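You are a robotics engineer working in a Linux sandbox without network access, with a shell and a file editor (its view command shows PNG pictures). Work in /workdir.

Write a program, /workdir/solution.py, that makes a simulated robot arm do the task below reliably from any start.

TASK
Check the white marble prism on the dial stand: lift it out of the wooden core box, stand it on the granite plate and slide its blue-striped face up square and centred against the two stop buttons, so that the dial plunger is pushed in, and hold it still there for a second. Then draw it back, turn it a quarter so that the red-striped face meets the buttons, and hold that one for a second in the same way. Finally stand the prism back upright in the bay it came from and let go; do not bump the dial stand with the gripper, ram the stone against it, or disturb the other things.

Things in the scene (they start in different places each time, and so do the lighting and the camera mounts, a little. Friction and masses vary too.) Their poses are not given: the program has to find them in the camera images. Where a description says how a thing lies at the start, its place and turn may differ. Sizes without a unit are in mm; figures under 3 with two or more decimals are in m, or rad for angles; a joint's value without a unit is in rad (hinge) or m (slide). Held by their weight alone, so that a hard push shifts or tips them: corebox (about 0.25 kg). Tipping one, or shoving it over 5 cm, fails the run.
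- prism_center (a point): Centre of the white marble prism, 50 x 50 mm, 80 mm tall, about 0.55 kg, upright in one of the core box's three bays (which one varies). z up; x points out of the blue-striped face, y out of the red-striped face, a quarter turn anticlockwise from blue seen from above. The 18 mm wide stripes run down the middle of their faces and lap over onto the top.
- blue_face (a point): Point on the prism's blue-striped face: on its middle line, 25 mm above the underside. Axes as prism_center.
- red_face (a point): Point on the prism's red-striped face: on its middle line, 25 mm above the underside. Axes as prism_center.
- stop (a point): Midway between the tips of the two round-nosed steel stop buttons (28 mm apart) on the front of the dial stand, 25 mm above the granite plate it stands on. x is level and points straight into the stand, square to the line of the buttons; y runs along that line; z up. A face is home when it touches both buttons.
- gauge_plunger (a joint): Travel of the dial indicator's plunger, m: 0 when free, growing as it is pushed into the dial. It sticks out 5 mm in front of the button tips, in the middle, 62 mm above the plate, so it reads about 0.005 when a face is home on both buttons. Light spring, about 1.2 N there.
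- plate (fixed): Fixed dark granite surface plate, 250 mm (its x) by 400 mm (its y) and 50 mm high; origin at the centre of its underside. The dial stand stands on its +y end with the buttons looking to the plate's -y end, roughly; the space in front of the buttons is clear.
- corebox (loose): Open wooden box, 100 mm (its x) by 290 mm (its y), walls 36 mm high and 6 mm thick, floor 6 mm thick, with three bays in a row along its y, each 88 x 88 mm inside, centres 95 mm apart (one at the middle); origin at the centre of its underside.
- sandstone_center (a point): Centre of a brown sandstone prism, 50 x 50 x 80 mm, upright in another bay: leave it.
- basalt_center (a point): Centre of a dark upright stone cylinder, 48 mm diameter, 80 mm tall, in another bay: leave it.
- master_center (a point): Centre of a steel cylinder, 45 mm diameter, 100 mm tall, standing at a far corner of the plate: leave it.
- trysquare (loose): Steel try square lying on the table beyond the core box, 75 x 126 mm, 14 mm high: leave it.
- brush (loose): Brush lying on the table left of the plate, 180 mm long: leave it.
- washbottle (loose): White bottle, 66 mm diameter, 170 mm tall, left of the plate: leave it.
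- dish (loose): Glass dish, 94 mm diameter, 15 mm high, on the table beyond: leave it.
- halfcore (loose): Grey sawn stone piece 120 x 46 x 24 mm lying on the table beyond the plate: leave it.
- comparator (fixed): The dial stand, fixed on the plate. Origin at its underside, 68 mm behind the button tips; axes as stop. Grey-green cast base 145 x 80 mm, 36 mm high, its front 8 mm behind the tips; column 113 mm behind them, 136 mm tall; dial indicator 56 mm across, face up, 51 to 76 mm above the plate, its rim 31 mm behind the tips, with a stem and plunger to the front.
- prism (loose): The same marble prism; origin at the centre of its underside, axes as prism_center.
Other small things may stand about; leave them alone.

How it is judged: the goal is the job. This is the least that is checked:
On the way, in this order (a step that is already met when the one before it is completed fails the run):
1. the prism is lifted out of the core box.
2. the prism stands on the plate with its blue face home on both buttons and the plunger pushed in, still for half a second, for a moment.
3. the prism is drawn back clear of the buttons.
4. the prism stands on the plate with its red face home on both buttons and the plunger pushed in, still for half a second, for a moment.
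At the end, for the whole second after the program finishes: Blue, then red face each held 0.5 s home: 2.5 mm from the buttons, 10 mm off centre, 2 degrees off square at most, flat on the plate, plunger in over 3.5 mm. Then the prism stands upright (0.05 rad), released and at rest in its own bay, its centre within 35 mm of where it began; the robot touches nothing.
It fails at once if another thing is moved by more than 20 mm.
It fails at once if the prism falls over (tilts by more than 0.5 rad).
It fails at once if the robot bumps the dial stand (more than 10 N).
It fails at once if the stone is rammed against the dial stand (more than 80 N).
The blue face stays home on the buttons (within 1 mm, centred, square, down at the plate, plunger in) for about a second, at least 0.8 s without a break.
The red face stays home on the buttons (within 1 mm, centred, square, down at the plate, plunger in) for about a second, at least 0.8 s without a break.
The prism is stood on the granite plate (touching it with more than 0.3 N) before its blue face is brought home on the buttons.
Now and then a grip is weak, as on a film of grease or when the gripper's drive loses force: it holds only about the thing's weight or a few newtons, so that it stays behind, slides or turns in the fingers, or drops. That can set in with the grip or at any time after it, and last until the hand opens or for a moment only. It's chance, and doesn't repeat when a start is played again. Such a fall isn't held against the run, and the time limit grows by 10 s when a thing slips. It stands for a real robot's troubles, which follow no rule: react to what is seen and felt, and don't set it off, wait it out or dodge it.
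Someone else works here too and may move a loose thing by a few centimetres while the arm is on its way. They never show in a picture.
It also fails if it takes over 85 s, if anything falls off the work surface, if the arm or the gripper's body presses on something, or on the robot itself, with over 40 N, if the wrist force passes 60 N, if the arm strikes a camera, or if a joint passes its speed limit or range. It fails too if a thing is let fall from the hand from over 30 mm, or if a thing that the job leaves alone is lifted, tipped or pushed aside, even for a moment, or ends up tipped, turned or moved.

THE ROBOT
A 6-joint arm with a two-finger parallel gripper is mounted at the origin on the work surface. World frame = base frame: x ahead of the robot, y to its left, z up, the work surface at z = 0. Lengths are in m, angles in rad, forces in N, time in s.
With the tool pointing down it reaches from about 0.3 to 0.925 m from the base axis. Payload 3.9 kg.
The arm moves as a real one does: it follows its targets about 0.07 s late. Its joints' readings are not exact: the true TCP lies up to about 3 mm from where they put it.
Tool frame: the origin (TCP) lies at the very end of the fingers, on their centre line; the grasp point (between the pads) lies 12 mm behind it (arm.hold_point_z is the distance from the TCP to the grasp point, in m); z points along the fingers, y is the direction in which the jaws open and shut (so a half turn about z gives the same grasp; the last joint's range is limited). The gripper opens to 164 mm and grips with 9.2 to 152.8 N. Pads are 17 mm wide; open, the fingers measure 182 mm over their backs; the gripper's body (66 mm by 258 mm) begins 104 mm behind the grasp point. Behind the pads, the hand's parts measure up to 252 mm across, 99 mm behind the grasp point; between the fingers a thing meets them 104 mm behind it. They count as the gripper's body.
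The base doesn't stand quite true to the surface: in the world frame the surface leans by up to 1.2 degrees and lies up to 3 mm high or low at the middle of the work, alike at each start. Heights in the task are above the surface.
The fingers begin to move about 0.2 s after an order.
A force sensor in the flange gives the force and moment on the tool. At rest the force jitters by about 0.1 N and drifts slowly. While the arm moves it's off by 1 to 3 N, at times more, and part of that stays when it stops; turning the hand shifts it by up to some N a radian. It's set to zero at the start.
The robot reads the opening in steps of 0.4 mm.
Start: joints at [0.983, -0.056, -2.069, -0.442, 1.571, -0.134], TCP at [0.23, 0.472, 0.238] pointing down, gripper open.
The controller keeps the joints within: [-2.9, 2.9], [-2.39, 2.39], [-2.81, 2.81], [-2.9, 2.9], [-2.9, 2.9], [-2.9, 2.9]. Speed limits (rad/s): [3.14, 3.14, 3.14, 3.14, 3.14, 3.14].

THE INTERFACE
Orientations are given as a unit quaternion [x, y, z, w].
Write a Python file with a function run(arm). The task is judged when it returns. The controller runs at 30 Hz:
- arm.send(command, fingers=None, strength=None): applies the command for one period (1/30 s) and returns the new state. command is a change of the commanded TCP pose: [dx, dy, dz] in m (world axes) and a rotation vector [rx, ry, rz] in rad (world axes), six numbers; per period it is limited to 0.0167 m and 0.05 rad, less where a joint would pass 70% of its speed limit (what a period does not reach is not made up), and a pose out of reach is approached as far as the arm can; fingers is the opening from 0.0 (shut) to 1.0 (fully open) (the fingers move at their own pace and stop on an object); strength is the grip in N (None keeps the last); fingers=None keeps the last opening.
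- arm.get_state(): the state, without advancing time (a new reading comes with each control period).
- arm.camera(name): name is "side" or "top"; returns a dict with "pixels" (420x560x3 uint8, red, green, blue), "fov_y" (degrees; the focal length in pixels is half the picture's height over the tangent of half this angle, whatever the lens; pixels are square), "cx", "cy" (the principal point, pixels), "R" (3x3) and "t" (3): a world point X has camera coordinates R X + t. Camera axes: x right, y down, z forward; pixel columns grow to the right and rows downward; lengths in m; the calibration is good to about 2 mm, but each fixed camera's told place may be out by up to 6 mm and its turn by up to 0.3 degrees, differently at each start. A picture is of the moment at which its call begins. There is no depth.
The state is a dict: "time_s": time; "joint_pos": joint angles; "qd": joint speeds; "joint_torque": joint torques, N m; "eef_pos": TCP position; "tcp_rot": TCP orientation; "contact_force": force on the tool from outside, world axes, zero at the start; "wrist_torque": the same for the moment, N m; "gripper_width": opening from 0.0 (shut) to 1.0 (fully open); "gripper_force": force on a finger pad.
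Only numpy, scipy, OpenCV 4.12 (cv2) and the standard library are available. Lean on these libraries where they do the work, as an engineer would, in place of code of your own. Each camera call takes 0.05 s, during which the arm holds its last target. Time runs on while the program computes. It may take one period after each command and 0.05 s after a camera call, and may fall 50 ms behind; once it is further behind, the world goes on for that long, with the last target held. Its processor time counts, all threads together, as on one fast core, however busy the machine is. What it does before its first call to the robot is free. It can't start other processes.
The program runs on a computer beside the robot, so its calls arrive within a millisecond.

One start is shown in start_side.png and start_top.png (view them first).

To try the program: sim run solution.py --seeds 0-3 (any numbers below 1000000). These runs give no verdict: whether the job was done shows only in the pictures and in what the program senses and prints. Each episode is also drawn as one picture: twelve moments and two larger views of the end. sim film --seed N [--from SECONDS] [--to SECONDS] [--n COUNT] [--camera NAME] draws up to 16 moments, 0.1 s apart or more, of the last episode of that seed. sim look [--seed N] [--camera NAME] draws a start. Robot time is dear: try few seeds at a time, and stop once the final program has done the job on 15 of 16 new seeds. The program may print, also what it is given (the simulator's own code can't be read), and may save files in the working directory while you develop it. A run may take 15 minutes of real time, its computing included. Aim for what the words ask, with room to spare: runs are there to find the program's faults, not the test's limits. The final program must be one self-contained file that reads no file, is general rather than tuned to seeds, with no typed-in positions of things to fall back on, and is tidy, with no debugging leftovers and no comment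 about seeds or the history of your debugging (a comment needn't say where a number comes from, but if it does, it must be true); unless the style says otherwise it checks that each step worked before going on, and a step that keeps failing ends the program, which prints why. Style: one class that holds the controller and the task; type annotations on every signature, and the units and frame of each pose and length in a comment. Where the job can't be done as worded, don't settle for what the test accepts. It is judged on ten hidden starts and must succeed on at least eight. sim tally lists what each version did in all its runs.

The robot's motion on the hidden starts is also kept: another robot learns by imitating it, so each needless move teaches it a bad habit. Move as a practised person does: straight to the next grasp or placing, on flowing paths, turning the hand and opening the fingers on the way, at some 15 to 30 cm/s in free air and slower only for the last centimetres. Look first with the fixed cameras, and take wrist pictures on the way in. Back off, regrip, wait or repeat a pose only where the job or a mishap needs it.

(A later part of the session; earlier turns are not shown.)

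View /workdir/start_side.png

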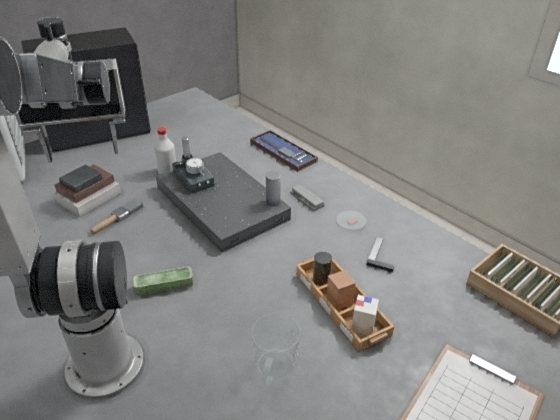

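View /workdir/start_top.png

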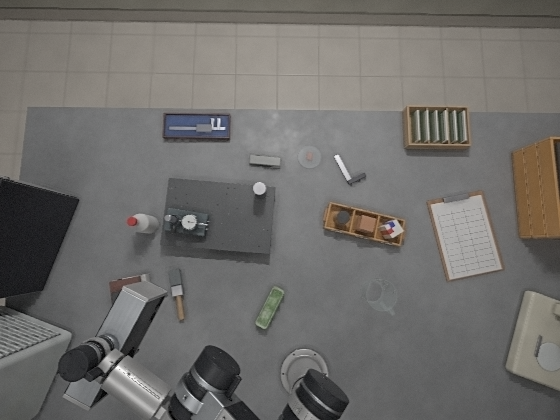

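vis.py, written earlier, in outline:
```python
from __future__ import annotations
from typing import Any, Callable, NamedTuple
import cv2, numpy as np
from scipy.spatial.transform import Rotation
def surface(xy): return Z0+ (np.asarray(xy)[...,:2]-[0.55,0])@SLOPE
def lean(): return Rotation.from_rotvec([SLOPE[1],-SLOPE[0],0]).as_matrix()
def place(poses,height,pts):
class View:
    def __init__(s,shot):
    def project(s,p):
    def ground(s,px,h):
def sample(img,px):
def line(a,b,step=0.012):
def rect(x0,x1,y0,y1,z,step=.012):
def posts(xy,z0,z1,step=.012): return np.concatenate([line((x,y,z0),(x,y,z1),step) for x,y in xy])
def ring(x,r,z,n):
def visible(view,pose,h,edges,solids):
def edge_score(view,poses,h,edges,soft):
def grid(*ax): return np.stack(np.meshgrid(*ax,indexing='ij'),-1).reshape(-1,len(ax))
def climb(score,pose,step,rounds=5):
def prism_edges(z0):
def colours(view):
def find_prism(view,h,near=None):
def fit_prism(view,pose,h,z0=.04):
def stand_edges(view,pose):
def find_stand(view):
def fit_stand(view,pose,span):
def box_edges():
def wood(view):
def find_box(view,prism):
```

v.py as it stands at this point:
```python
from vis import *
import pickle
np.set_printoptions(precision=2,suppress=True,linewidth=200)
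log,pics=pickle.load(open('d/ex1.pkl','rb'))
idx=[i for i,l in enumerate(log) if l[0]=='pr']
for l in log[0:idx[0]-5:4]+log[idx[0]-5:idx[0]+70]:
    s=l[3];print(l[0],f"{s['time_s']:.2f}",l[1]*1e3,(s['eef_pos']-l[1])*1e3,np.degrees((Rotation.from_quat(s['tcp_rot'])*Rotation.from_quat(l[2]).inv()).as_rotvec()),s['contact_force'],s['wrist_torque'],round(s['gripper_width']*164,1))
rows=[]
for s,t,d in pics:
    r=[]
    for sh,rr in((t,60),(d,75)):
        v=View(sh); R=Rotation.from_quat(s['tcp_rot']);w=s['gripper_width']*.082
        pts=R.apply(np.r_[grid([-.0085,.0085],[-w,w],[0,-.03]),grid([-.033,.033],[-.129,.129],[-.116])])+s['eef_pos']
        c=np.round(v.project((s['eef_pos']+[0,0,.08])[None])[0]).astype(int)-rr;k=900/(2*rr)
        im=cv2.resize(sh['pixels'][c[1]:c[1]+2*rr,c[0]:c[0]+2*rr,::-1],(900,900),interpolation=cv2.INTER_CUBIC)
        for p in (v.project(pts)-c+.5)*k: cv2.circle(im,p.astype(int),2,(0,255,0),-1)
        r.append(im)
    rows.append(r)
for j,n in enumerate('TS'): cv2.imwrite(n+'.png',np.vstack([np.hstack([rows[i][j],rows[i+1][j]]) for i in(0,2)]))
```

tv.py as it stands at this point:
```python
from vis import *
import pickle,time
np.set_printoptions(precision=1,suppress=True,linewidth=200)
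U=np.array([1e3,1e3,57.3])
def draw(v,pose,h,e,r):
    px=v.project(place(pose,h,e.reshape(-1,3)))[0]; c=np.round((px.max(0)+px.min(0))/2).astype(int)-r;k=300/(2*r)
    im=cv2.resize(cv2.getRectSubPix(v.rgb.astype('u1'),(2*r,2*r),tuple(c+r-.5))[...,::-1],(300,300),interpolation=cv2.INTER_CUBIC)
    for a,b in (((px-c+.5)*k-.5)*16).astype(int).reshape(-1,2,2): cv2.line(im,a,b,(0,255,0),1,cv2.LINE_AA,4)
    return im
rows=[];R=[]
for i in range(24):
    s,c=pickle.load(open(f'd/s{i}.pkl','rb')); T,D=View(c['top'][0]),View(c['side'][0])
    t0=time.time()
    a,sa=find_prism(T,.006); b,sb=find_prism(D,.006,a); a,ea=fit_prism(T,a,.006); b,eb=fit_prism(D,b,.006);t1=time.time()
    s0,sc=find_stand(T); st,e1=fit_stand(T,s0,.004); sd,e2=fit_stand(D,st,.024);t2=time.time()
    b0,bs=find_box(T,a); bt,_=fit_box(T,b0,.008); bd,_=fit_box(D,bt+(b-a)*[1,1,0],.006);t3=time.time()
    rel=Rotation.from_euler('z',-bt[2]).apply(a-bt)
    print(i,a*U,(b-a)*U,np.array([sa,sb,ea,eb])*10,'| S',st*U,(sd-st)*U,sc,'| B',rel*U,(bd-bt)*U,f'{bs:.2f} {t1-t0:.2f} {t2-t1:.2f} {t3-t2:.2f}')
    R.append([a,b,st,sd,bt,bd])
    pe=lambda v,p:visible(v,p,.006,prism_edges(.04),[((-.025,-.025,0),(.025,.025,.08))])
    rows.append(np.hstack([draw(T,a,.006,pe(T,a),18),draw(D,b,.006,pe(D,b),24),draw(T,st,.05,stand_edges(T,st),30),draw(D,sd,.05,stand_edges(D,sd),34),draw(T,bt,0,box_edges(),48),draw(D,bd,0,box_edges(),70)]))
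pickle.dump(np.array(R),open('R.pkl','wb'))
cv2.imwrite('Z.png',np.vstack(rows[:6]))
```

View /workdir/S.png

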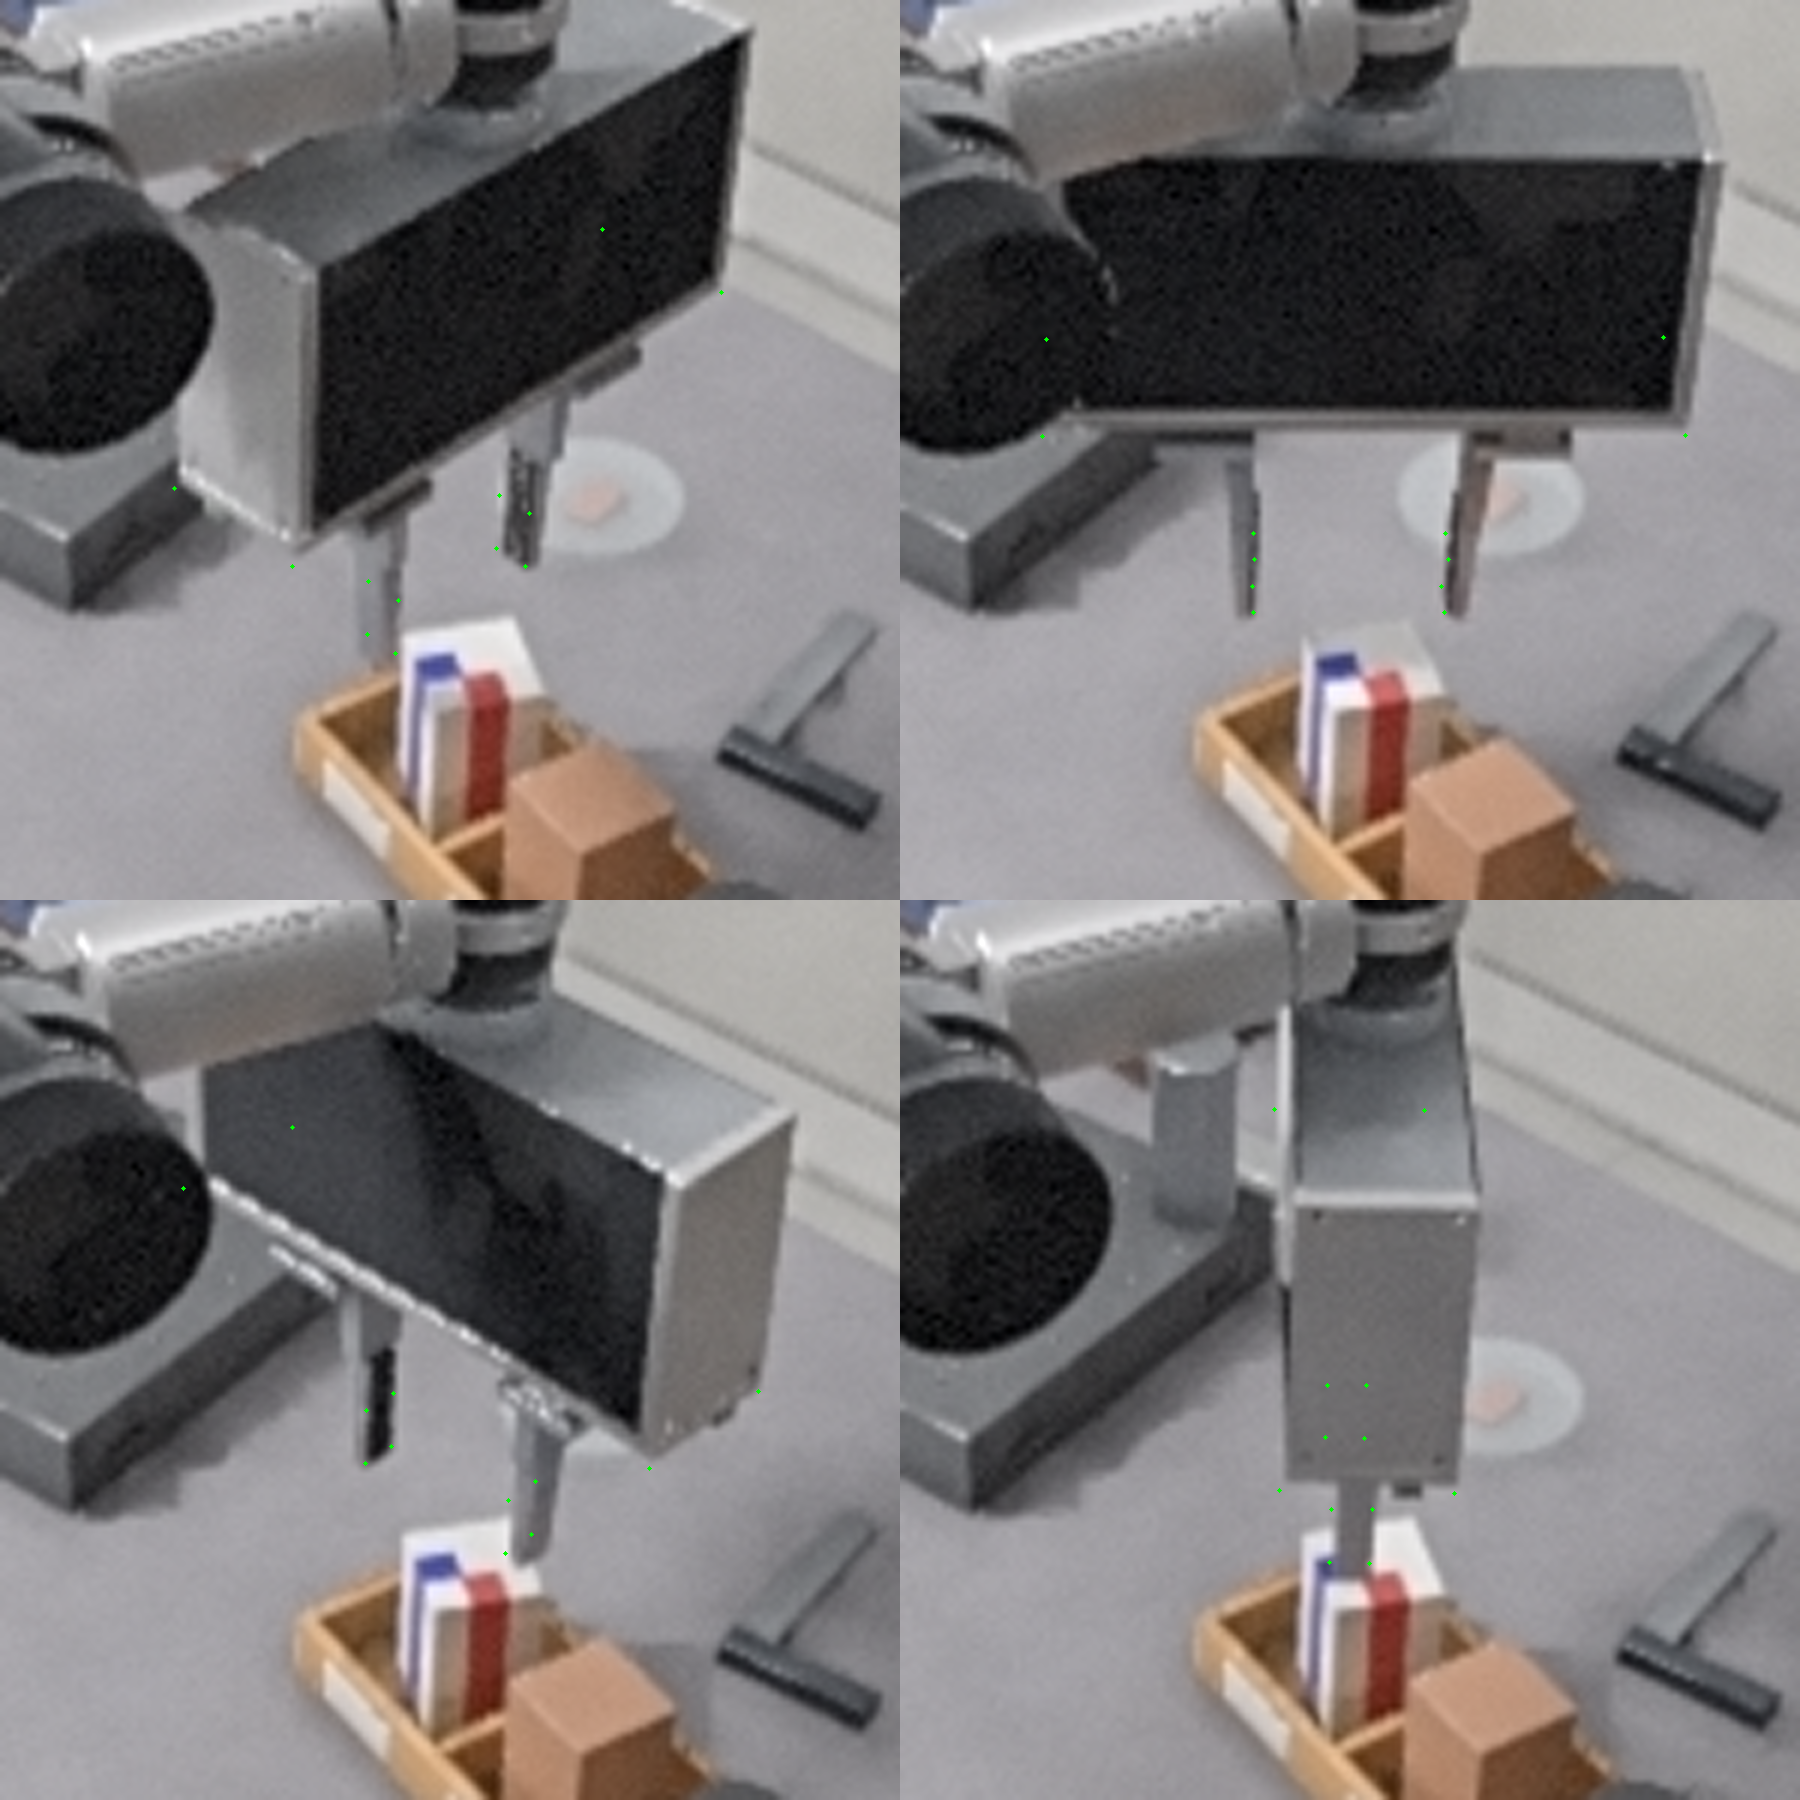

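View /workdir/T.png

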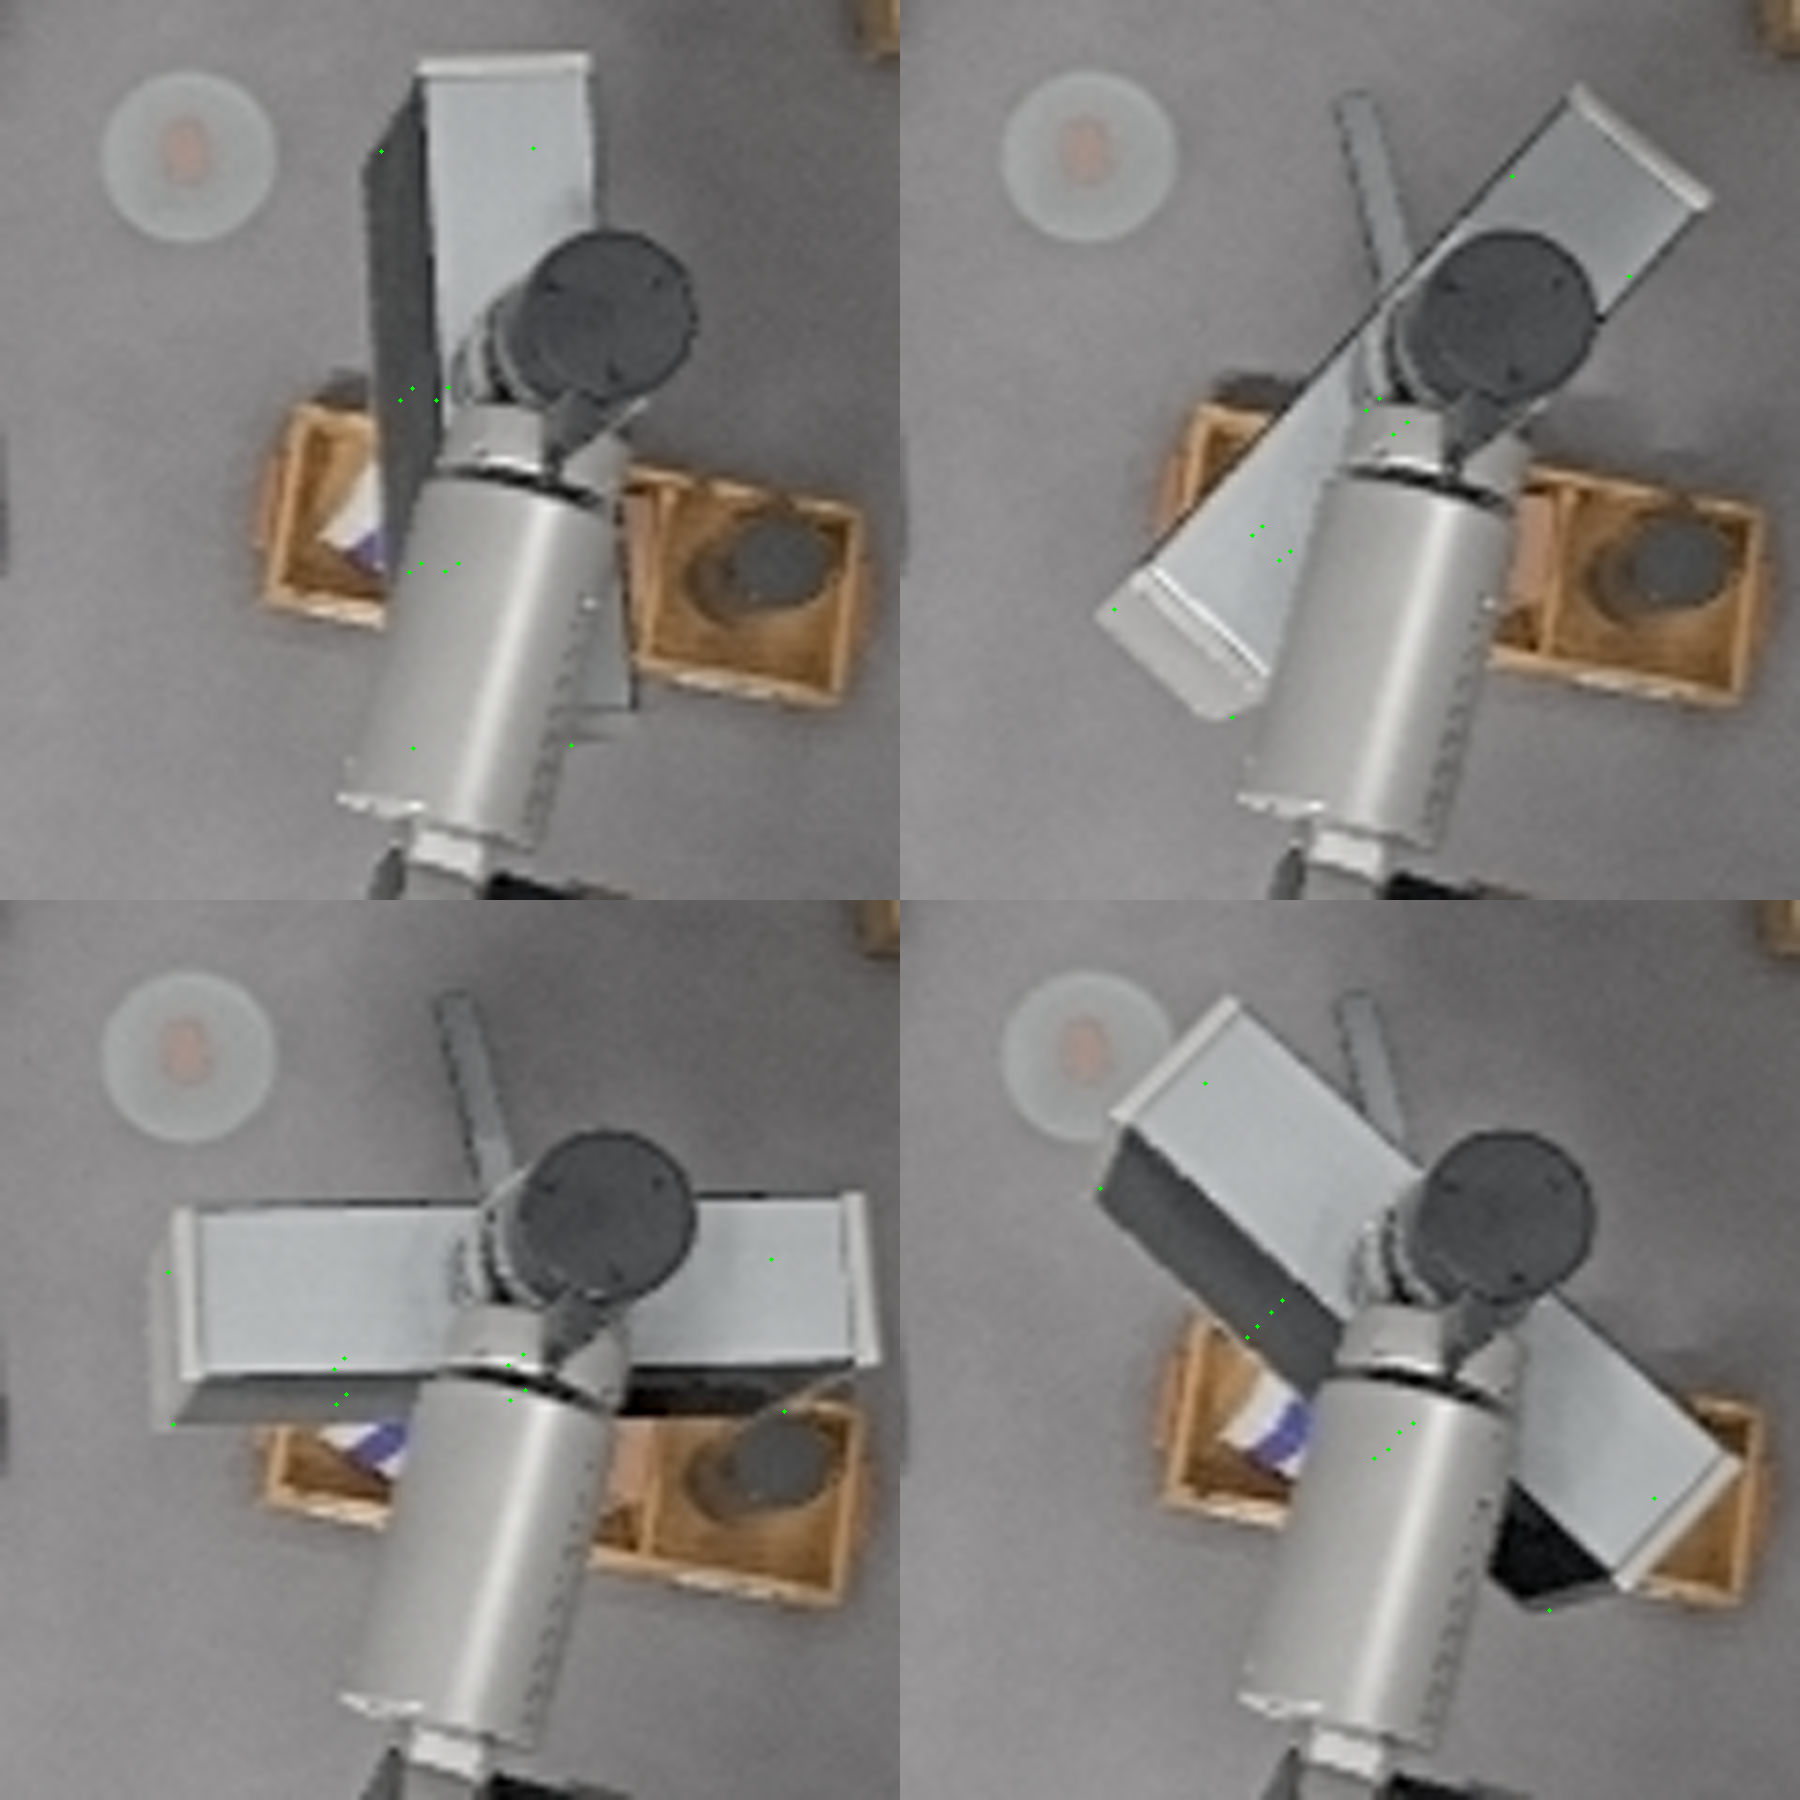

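```bash
cd /workdir; cat > v.py <<'E'
from vis import *
import pickle
np.set_printoptions(precision=2,suppress=True,linewidth=200)
log,pics=pickle.load(open('d/ex1.pkl','rb'))
def sc(v,px):
    px=px.astype('f4');a,b=px[:,0::2],px[:,1::2]; t=b-a
    n=t[...,::-1]*np.float32([.7,-.7])/np.hypot(t[...,0],t[...,1])[...,None]
    d=sum(sample(v.rgb,a+k*t+n)-sample(v.rgb,a+k*t-n) for k in (1/6,.5,5/6))/3
    return np.log1p(abs(d.mean(-1))/30).mean(1)
V=[(s,View(t),View(d)) for s,t,d in pics]
def ev(g,pr=False):
    x,y,yp,z0,zp,z1=g; tot=0
    E=np.concatenate([line((k*x,-yp,-z),(k*x,yp,-z),yp/8) for k in(-1,1) for z in(zp,z1)]+[line((-x,k*y,-z),(x,k*y,-z),x/3) for k in(-1,1) for z in(z0,z1)]+[posts(grid([-x,x],[-yp,yp]),-zp,-z1,(z1-zp)/8),posts(grid([-x,x],[-y,y]),-z0,-z1,(z1-z0)/6)])
    for s,*vs in V:
        R=Rotation.from_quat(s['tcp_rot'])
        for v in vs:
            eye=R.inv().apply(v.eye-s['eef_pos']); m=E.mean(1); d=eye-m
            a=(np.array([-x,-y,-z1])+2e-4-m)/d; b=(np.array([x,y,-z0])-2e-4-m)/d
            e=E[np.maximum(np.minimum(a,b).max(1),0)>np.maximum(a,b).min(1)]
            px=v.project(R.apply(e.reshape(-1,3))+s['eef_pos']); f=lambda o:sc(v,px+o[:,None])
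            c=grid(*[np.arange(-6,6.1,.75)]*2); o,q=climb(f,c[f(c).argmax()],[.4,.4],4); tot+=q
            if pr: print(o,round(q,2),end=' | ')
        if pr: print()
    return tot
g=np.array([.033,.129,.122,.116,.122,.228])
for it in range(2):
  for i in (5,4,2,0,1):
    c=[g+np.eye(6)[i]*d for d in np.arange(-8,8.1)*(.001 if it==0 and i==5 else .0005)]; g=c[np.argmax([ev(x) for x in c])]
  print(g*1e3)
ev(g,True)
R=pickle.load(open('R.pkl','rb')); ims=[]
for i in range(24):
    s,c=pickle.load(open(f'd/s{i}.pkl','rb')); T,D=View(c['top'][0]),View(c['side'][0]); st,sd=R[i,2:4]
    G=grid(np.arange(-.3,-.1,.004),np.arange(-.22,.22,.004),[0]); P_=place(st,0,G)[0]*[1,1,0]
    e=ring(0,.0225,.1,16); d=D.eye[:2]-P_.mean(0)[:2]; n=np.array([-d[1],d[0]])/np.hypot(*d)*.0225
    e2=np.concatenate([e,posts([n,-n],0,.1)])
    s1=edge_score(T,P_,.05,e,10); k=np.argsort(-s1)[:100]; P_=P_[k]; s=s1[k]+edge_score(D,P_+(sd-st+R[i,1]-R[i,0])/2*[1,1,0],.05,e2,10)
    p=P_[s.argmax()]; far=np.linalg.norm(P_-p,axis=1)>.025
    print(i,p,G[k][s.argmax()],s.max().round(2),s[far].max(initial=0).round(2),np.linalg.norm(p[:2]-R[i,0,:2]).round(3))
    im=T.rgb.astype('u1')[...,::-1].copy(); cv2.circle(im,T.project(np.array([[p[0],p[1],.15]]))[0].round().astype(int),9,(0,255,0)); ims.append(im[130:330,130:440])
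cv2.imwrite('Z.png',np.vstack([np.hstack(ims[i:i+4]) for i in range(0,24,4)]))
E
python3 v.py
```

View /workdir/Z.png

```text
[ 32.5 129.5 121.  116.  118.  236. ]
[ 32.  129.5 121.  116.  119.  240. ]
[-2.8   0.35] 0.52 | [ 1.05 -2.85] 0.76 | 
[-2.55  0.9 ] 0.79 | [ 0.9  -3.15] 0.69 | 
[-2.55  0.5 ] 0.73 | [ 0.85 -3.1 ] 0.73 | 
[-2.55  0.6 ] 0.85 | [ 1.55 -2.85] 0.65 | 
0 [ 0.73 -0.08  0.  ] [-0.2  -0.08  0.  ] 2.61 1.32 0.374
1 [0.76 0.16 0.  ] [-0.2  -0.14  0.  ] 2.95 1.82 0.323
2 [ 0.6  -0.05  0.  ] [-0.17 -0.16  0.  ] 2.58 1.45 0.337
3 [0.7  0.02 0.  ] [-0.18 -0.18  0.  ] 2.86 1.95 0.307
4 [ 0.71 -0.09  0.  ] [-0.17 -0.15  0.  ] 2.64 1.28 0.368
5 [0.59 0.12 0.  ] [-0.15 -0.17  0.  ] 2.76 1.19 0.303
6 [0.63 0.02 0.  ] [-0.2  -0.12  0.  ] 2.8 1.16 0.181
7 [ 0.67 -0.06  0.  ] [-0.22 -0.09  0.  ] 3.21 1.33 0.346
8 [0.7 0.  0. ] [-0.18 -0.11  0.  ] 2.75 1.17 0.36
9 [ 0.76 -0.04  0.  ] [-0.22 -0.06  0.  ] 2.64 1.28 0.421
10 [0.65 0.08 0.  ] [-0.18 -0.08  0.  ] 2.64 1.09 0.346
11 [ 0.65 -0.08  0.  ] [-0.18 -0.18  0.  ] 2.69 1.49 0.214
12 [ 0.57 -0.    0.  ] [-0.15 -0.16  0.  ] 2.73 1.5 0.359
13 [0.61 0.07 0.  ] [-0.16 -0.19  0.  ] 2.45 1.32 0.472
14 [ 0.76 -0.02  0.  ] [-0.2  -0.09  0.  ] 3.43 1.41 0.314
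15 [0.66 0.02 0.  ] [-0.16 -0.13  0.  ] 3.37 1.57 0.35
16 [0.64 0.09 0.  ] [-0.18 -0.07  0.  ] 2.79 1.38 0.437
17 [ 0.71 -0.    0.  ] [-0.21 -0.12  0.  ] 2.39 1.25 0.299
18 [ 0.59 -0.01  0.  ] [-0.21 -0.08  0.  ] 2.97 1.65 0.371
19 [0.68 0.05 0.  ] [-0.19 -0.12  0.  ] 2.49 1.3 0.234
20 [ 0.59 -0.08  0.  ] [-0.2  -0.07  0.  ] 2.45 1.85 0.196
21 [ 0.68 -0.    0.  ] [-0.18 -0.16  0.  ] 3.49 1.51 0.336
22 [0.6  0.06 0.  ] [-0.22 -0.08  0.  ] 3.69 1.36 0.239
23 [0.61 0.   0.  ] [-0.19 -0.14  0.  ] 3.43 1.43 0.186
```

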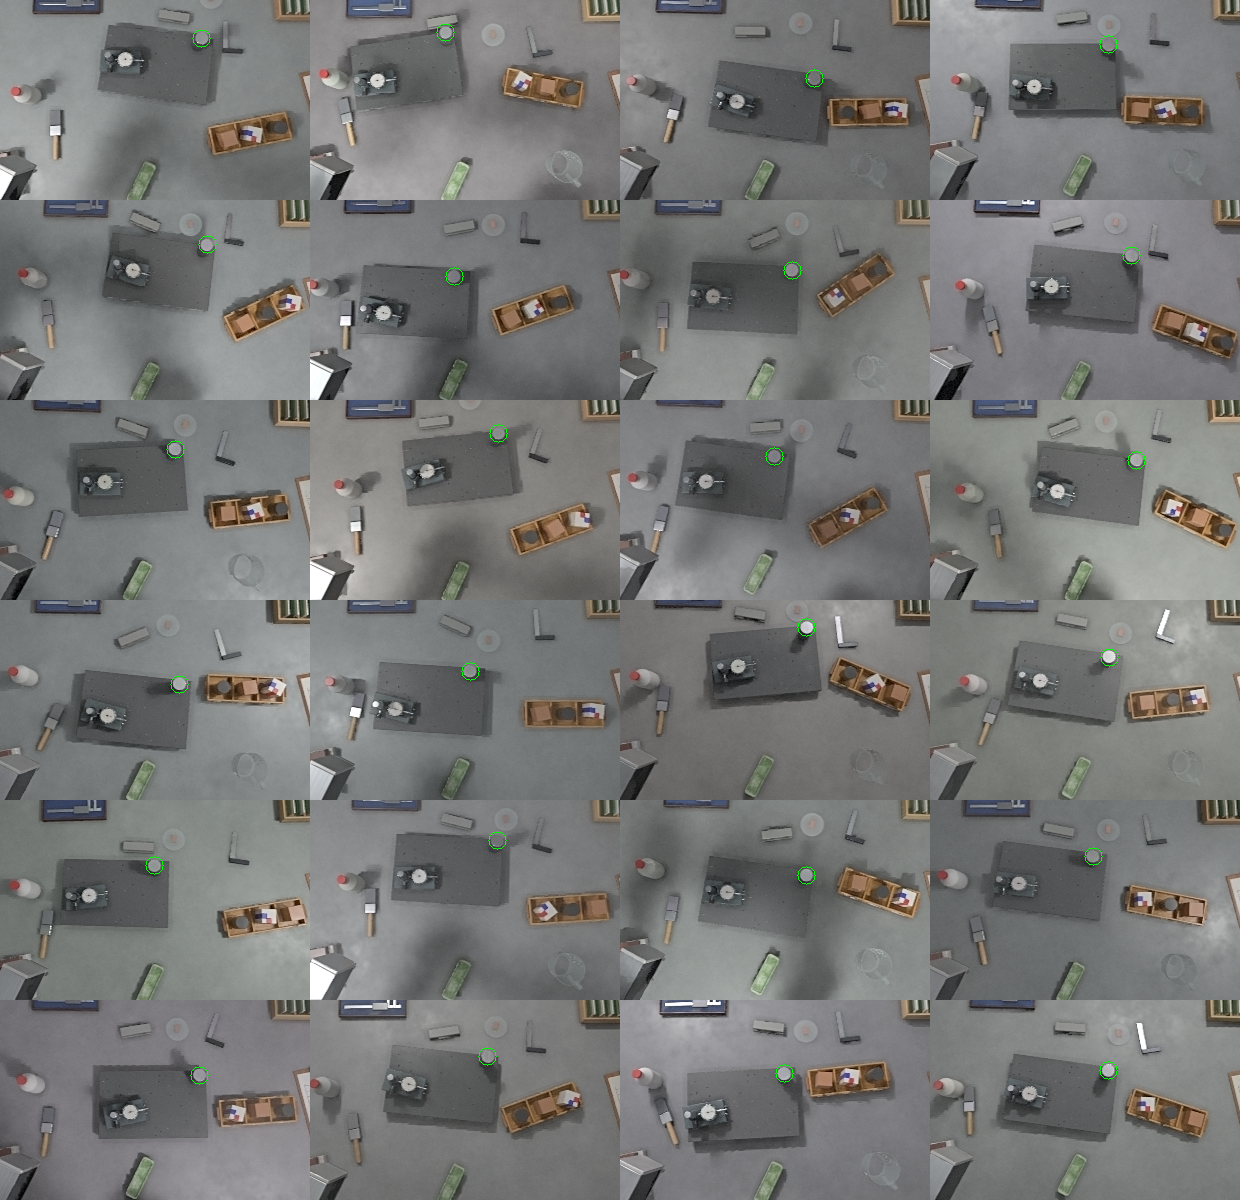

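```bash
cd /workdir; python3 - <<'E'
s=open('v.py').read()
s=s[:s.index("R=pickle.load(open('R.pkl'")].replace("[.033,.129,.122,.116,.122,.228]","[.0325,.129,.121,.116,.124,.245]").replace("(5,4,2,0,1)","(5,4,2,0,1,3)").replace("for z in(zp,z1)]","for z in(z0,zp,z1)]")
s=s.replace("            if pr: print(o,","""            if pr:
                c=np.round(px.mean(0)).astype(int)-65;k=450/130
                im=cv2.resize(v.rgb.astype('u1')[c[1]:c[1]+130,c[0]:c[0]+130,::-1],(900,900),interpolation=cv2.INTER_CUBIC)
                for a,b in (((px+o-c+.5)*k*2-.5)*16).astype(int).reshape(-1,2,2): cv2.line(im,a,b,(0,255,0),1,cv2.LINE_AA,4)
                IM.append(im)
            if pr: print(o,""").replace("def ev","IM=[]\ndef ev")
s+="cv2.imwrite('Z.png',np.vstack([np.hstack(IM[i:i+2]) for i in (0,6)]))\n"
open('hf.py','w').write(s)
E
python3 hf.py
```

View /workdir/Z.png

```text
[ 32.  129.  120.5 116.  125.  245. ]
[ 31.5 129.  120.5 116.5 124.5 245.5]
[-3.1  1. ] 0.55 | [ 1.15 -1.  ] 0.75 | 
[-2.85  1.1 ] 0.84 | [ 0.85 -0.85] 0.67 | 
[-2.95  0.95] 0.74 | [ 0.8 -1.1] 0.74 | 
[-2.95  0.9 ] 0.82 | [ 0.1  -0.85] 0.68 |
```

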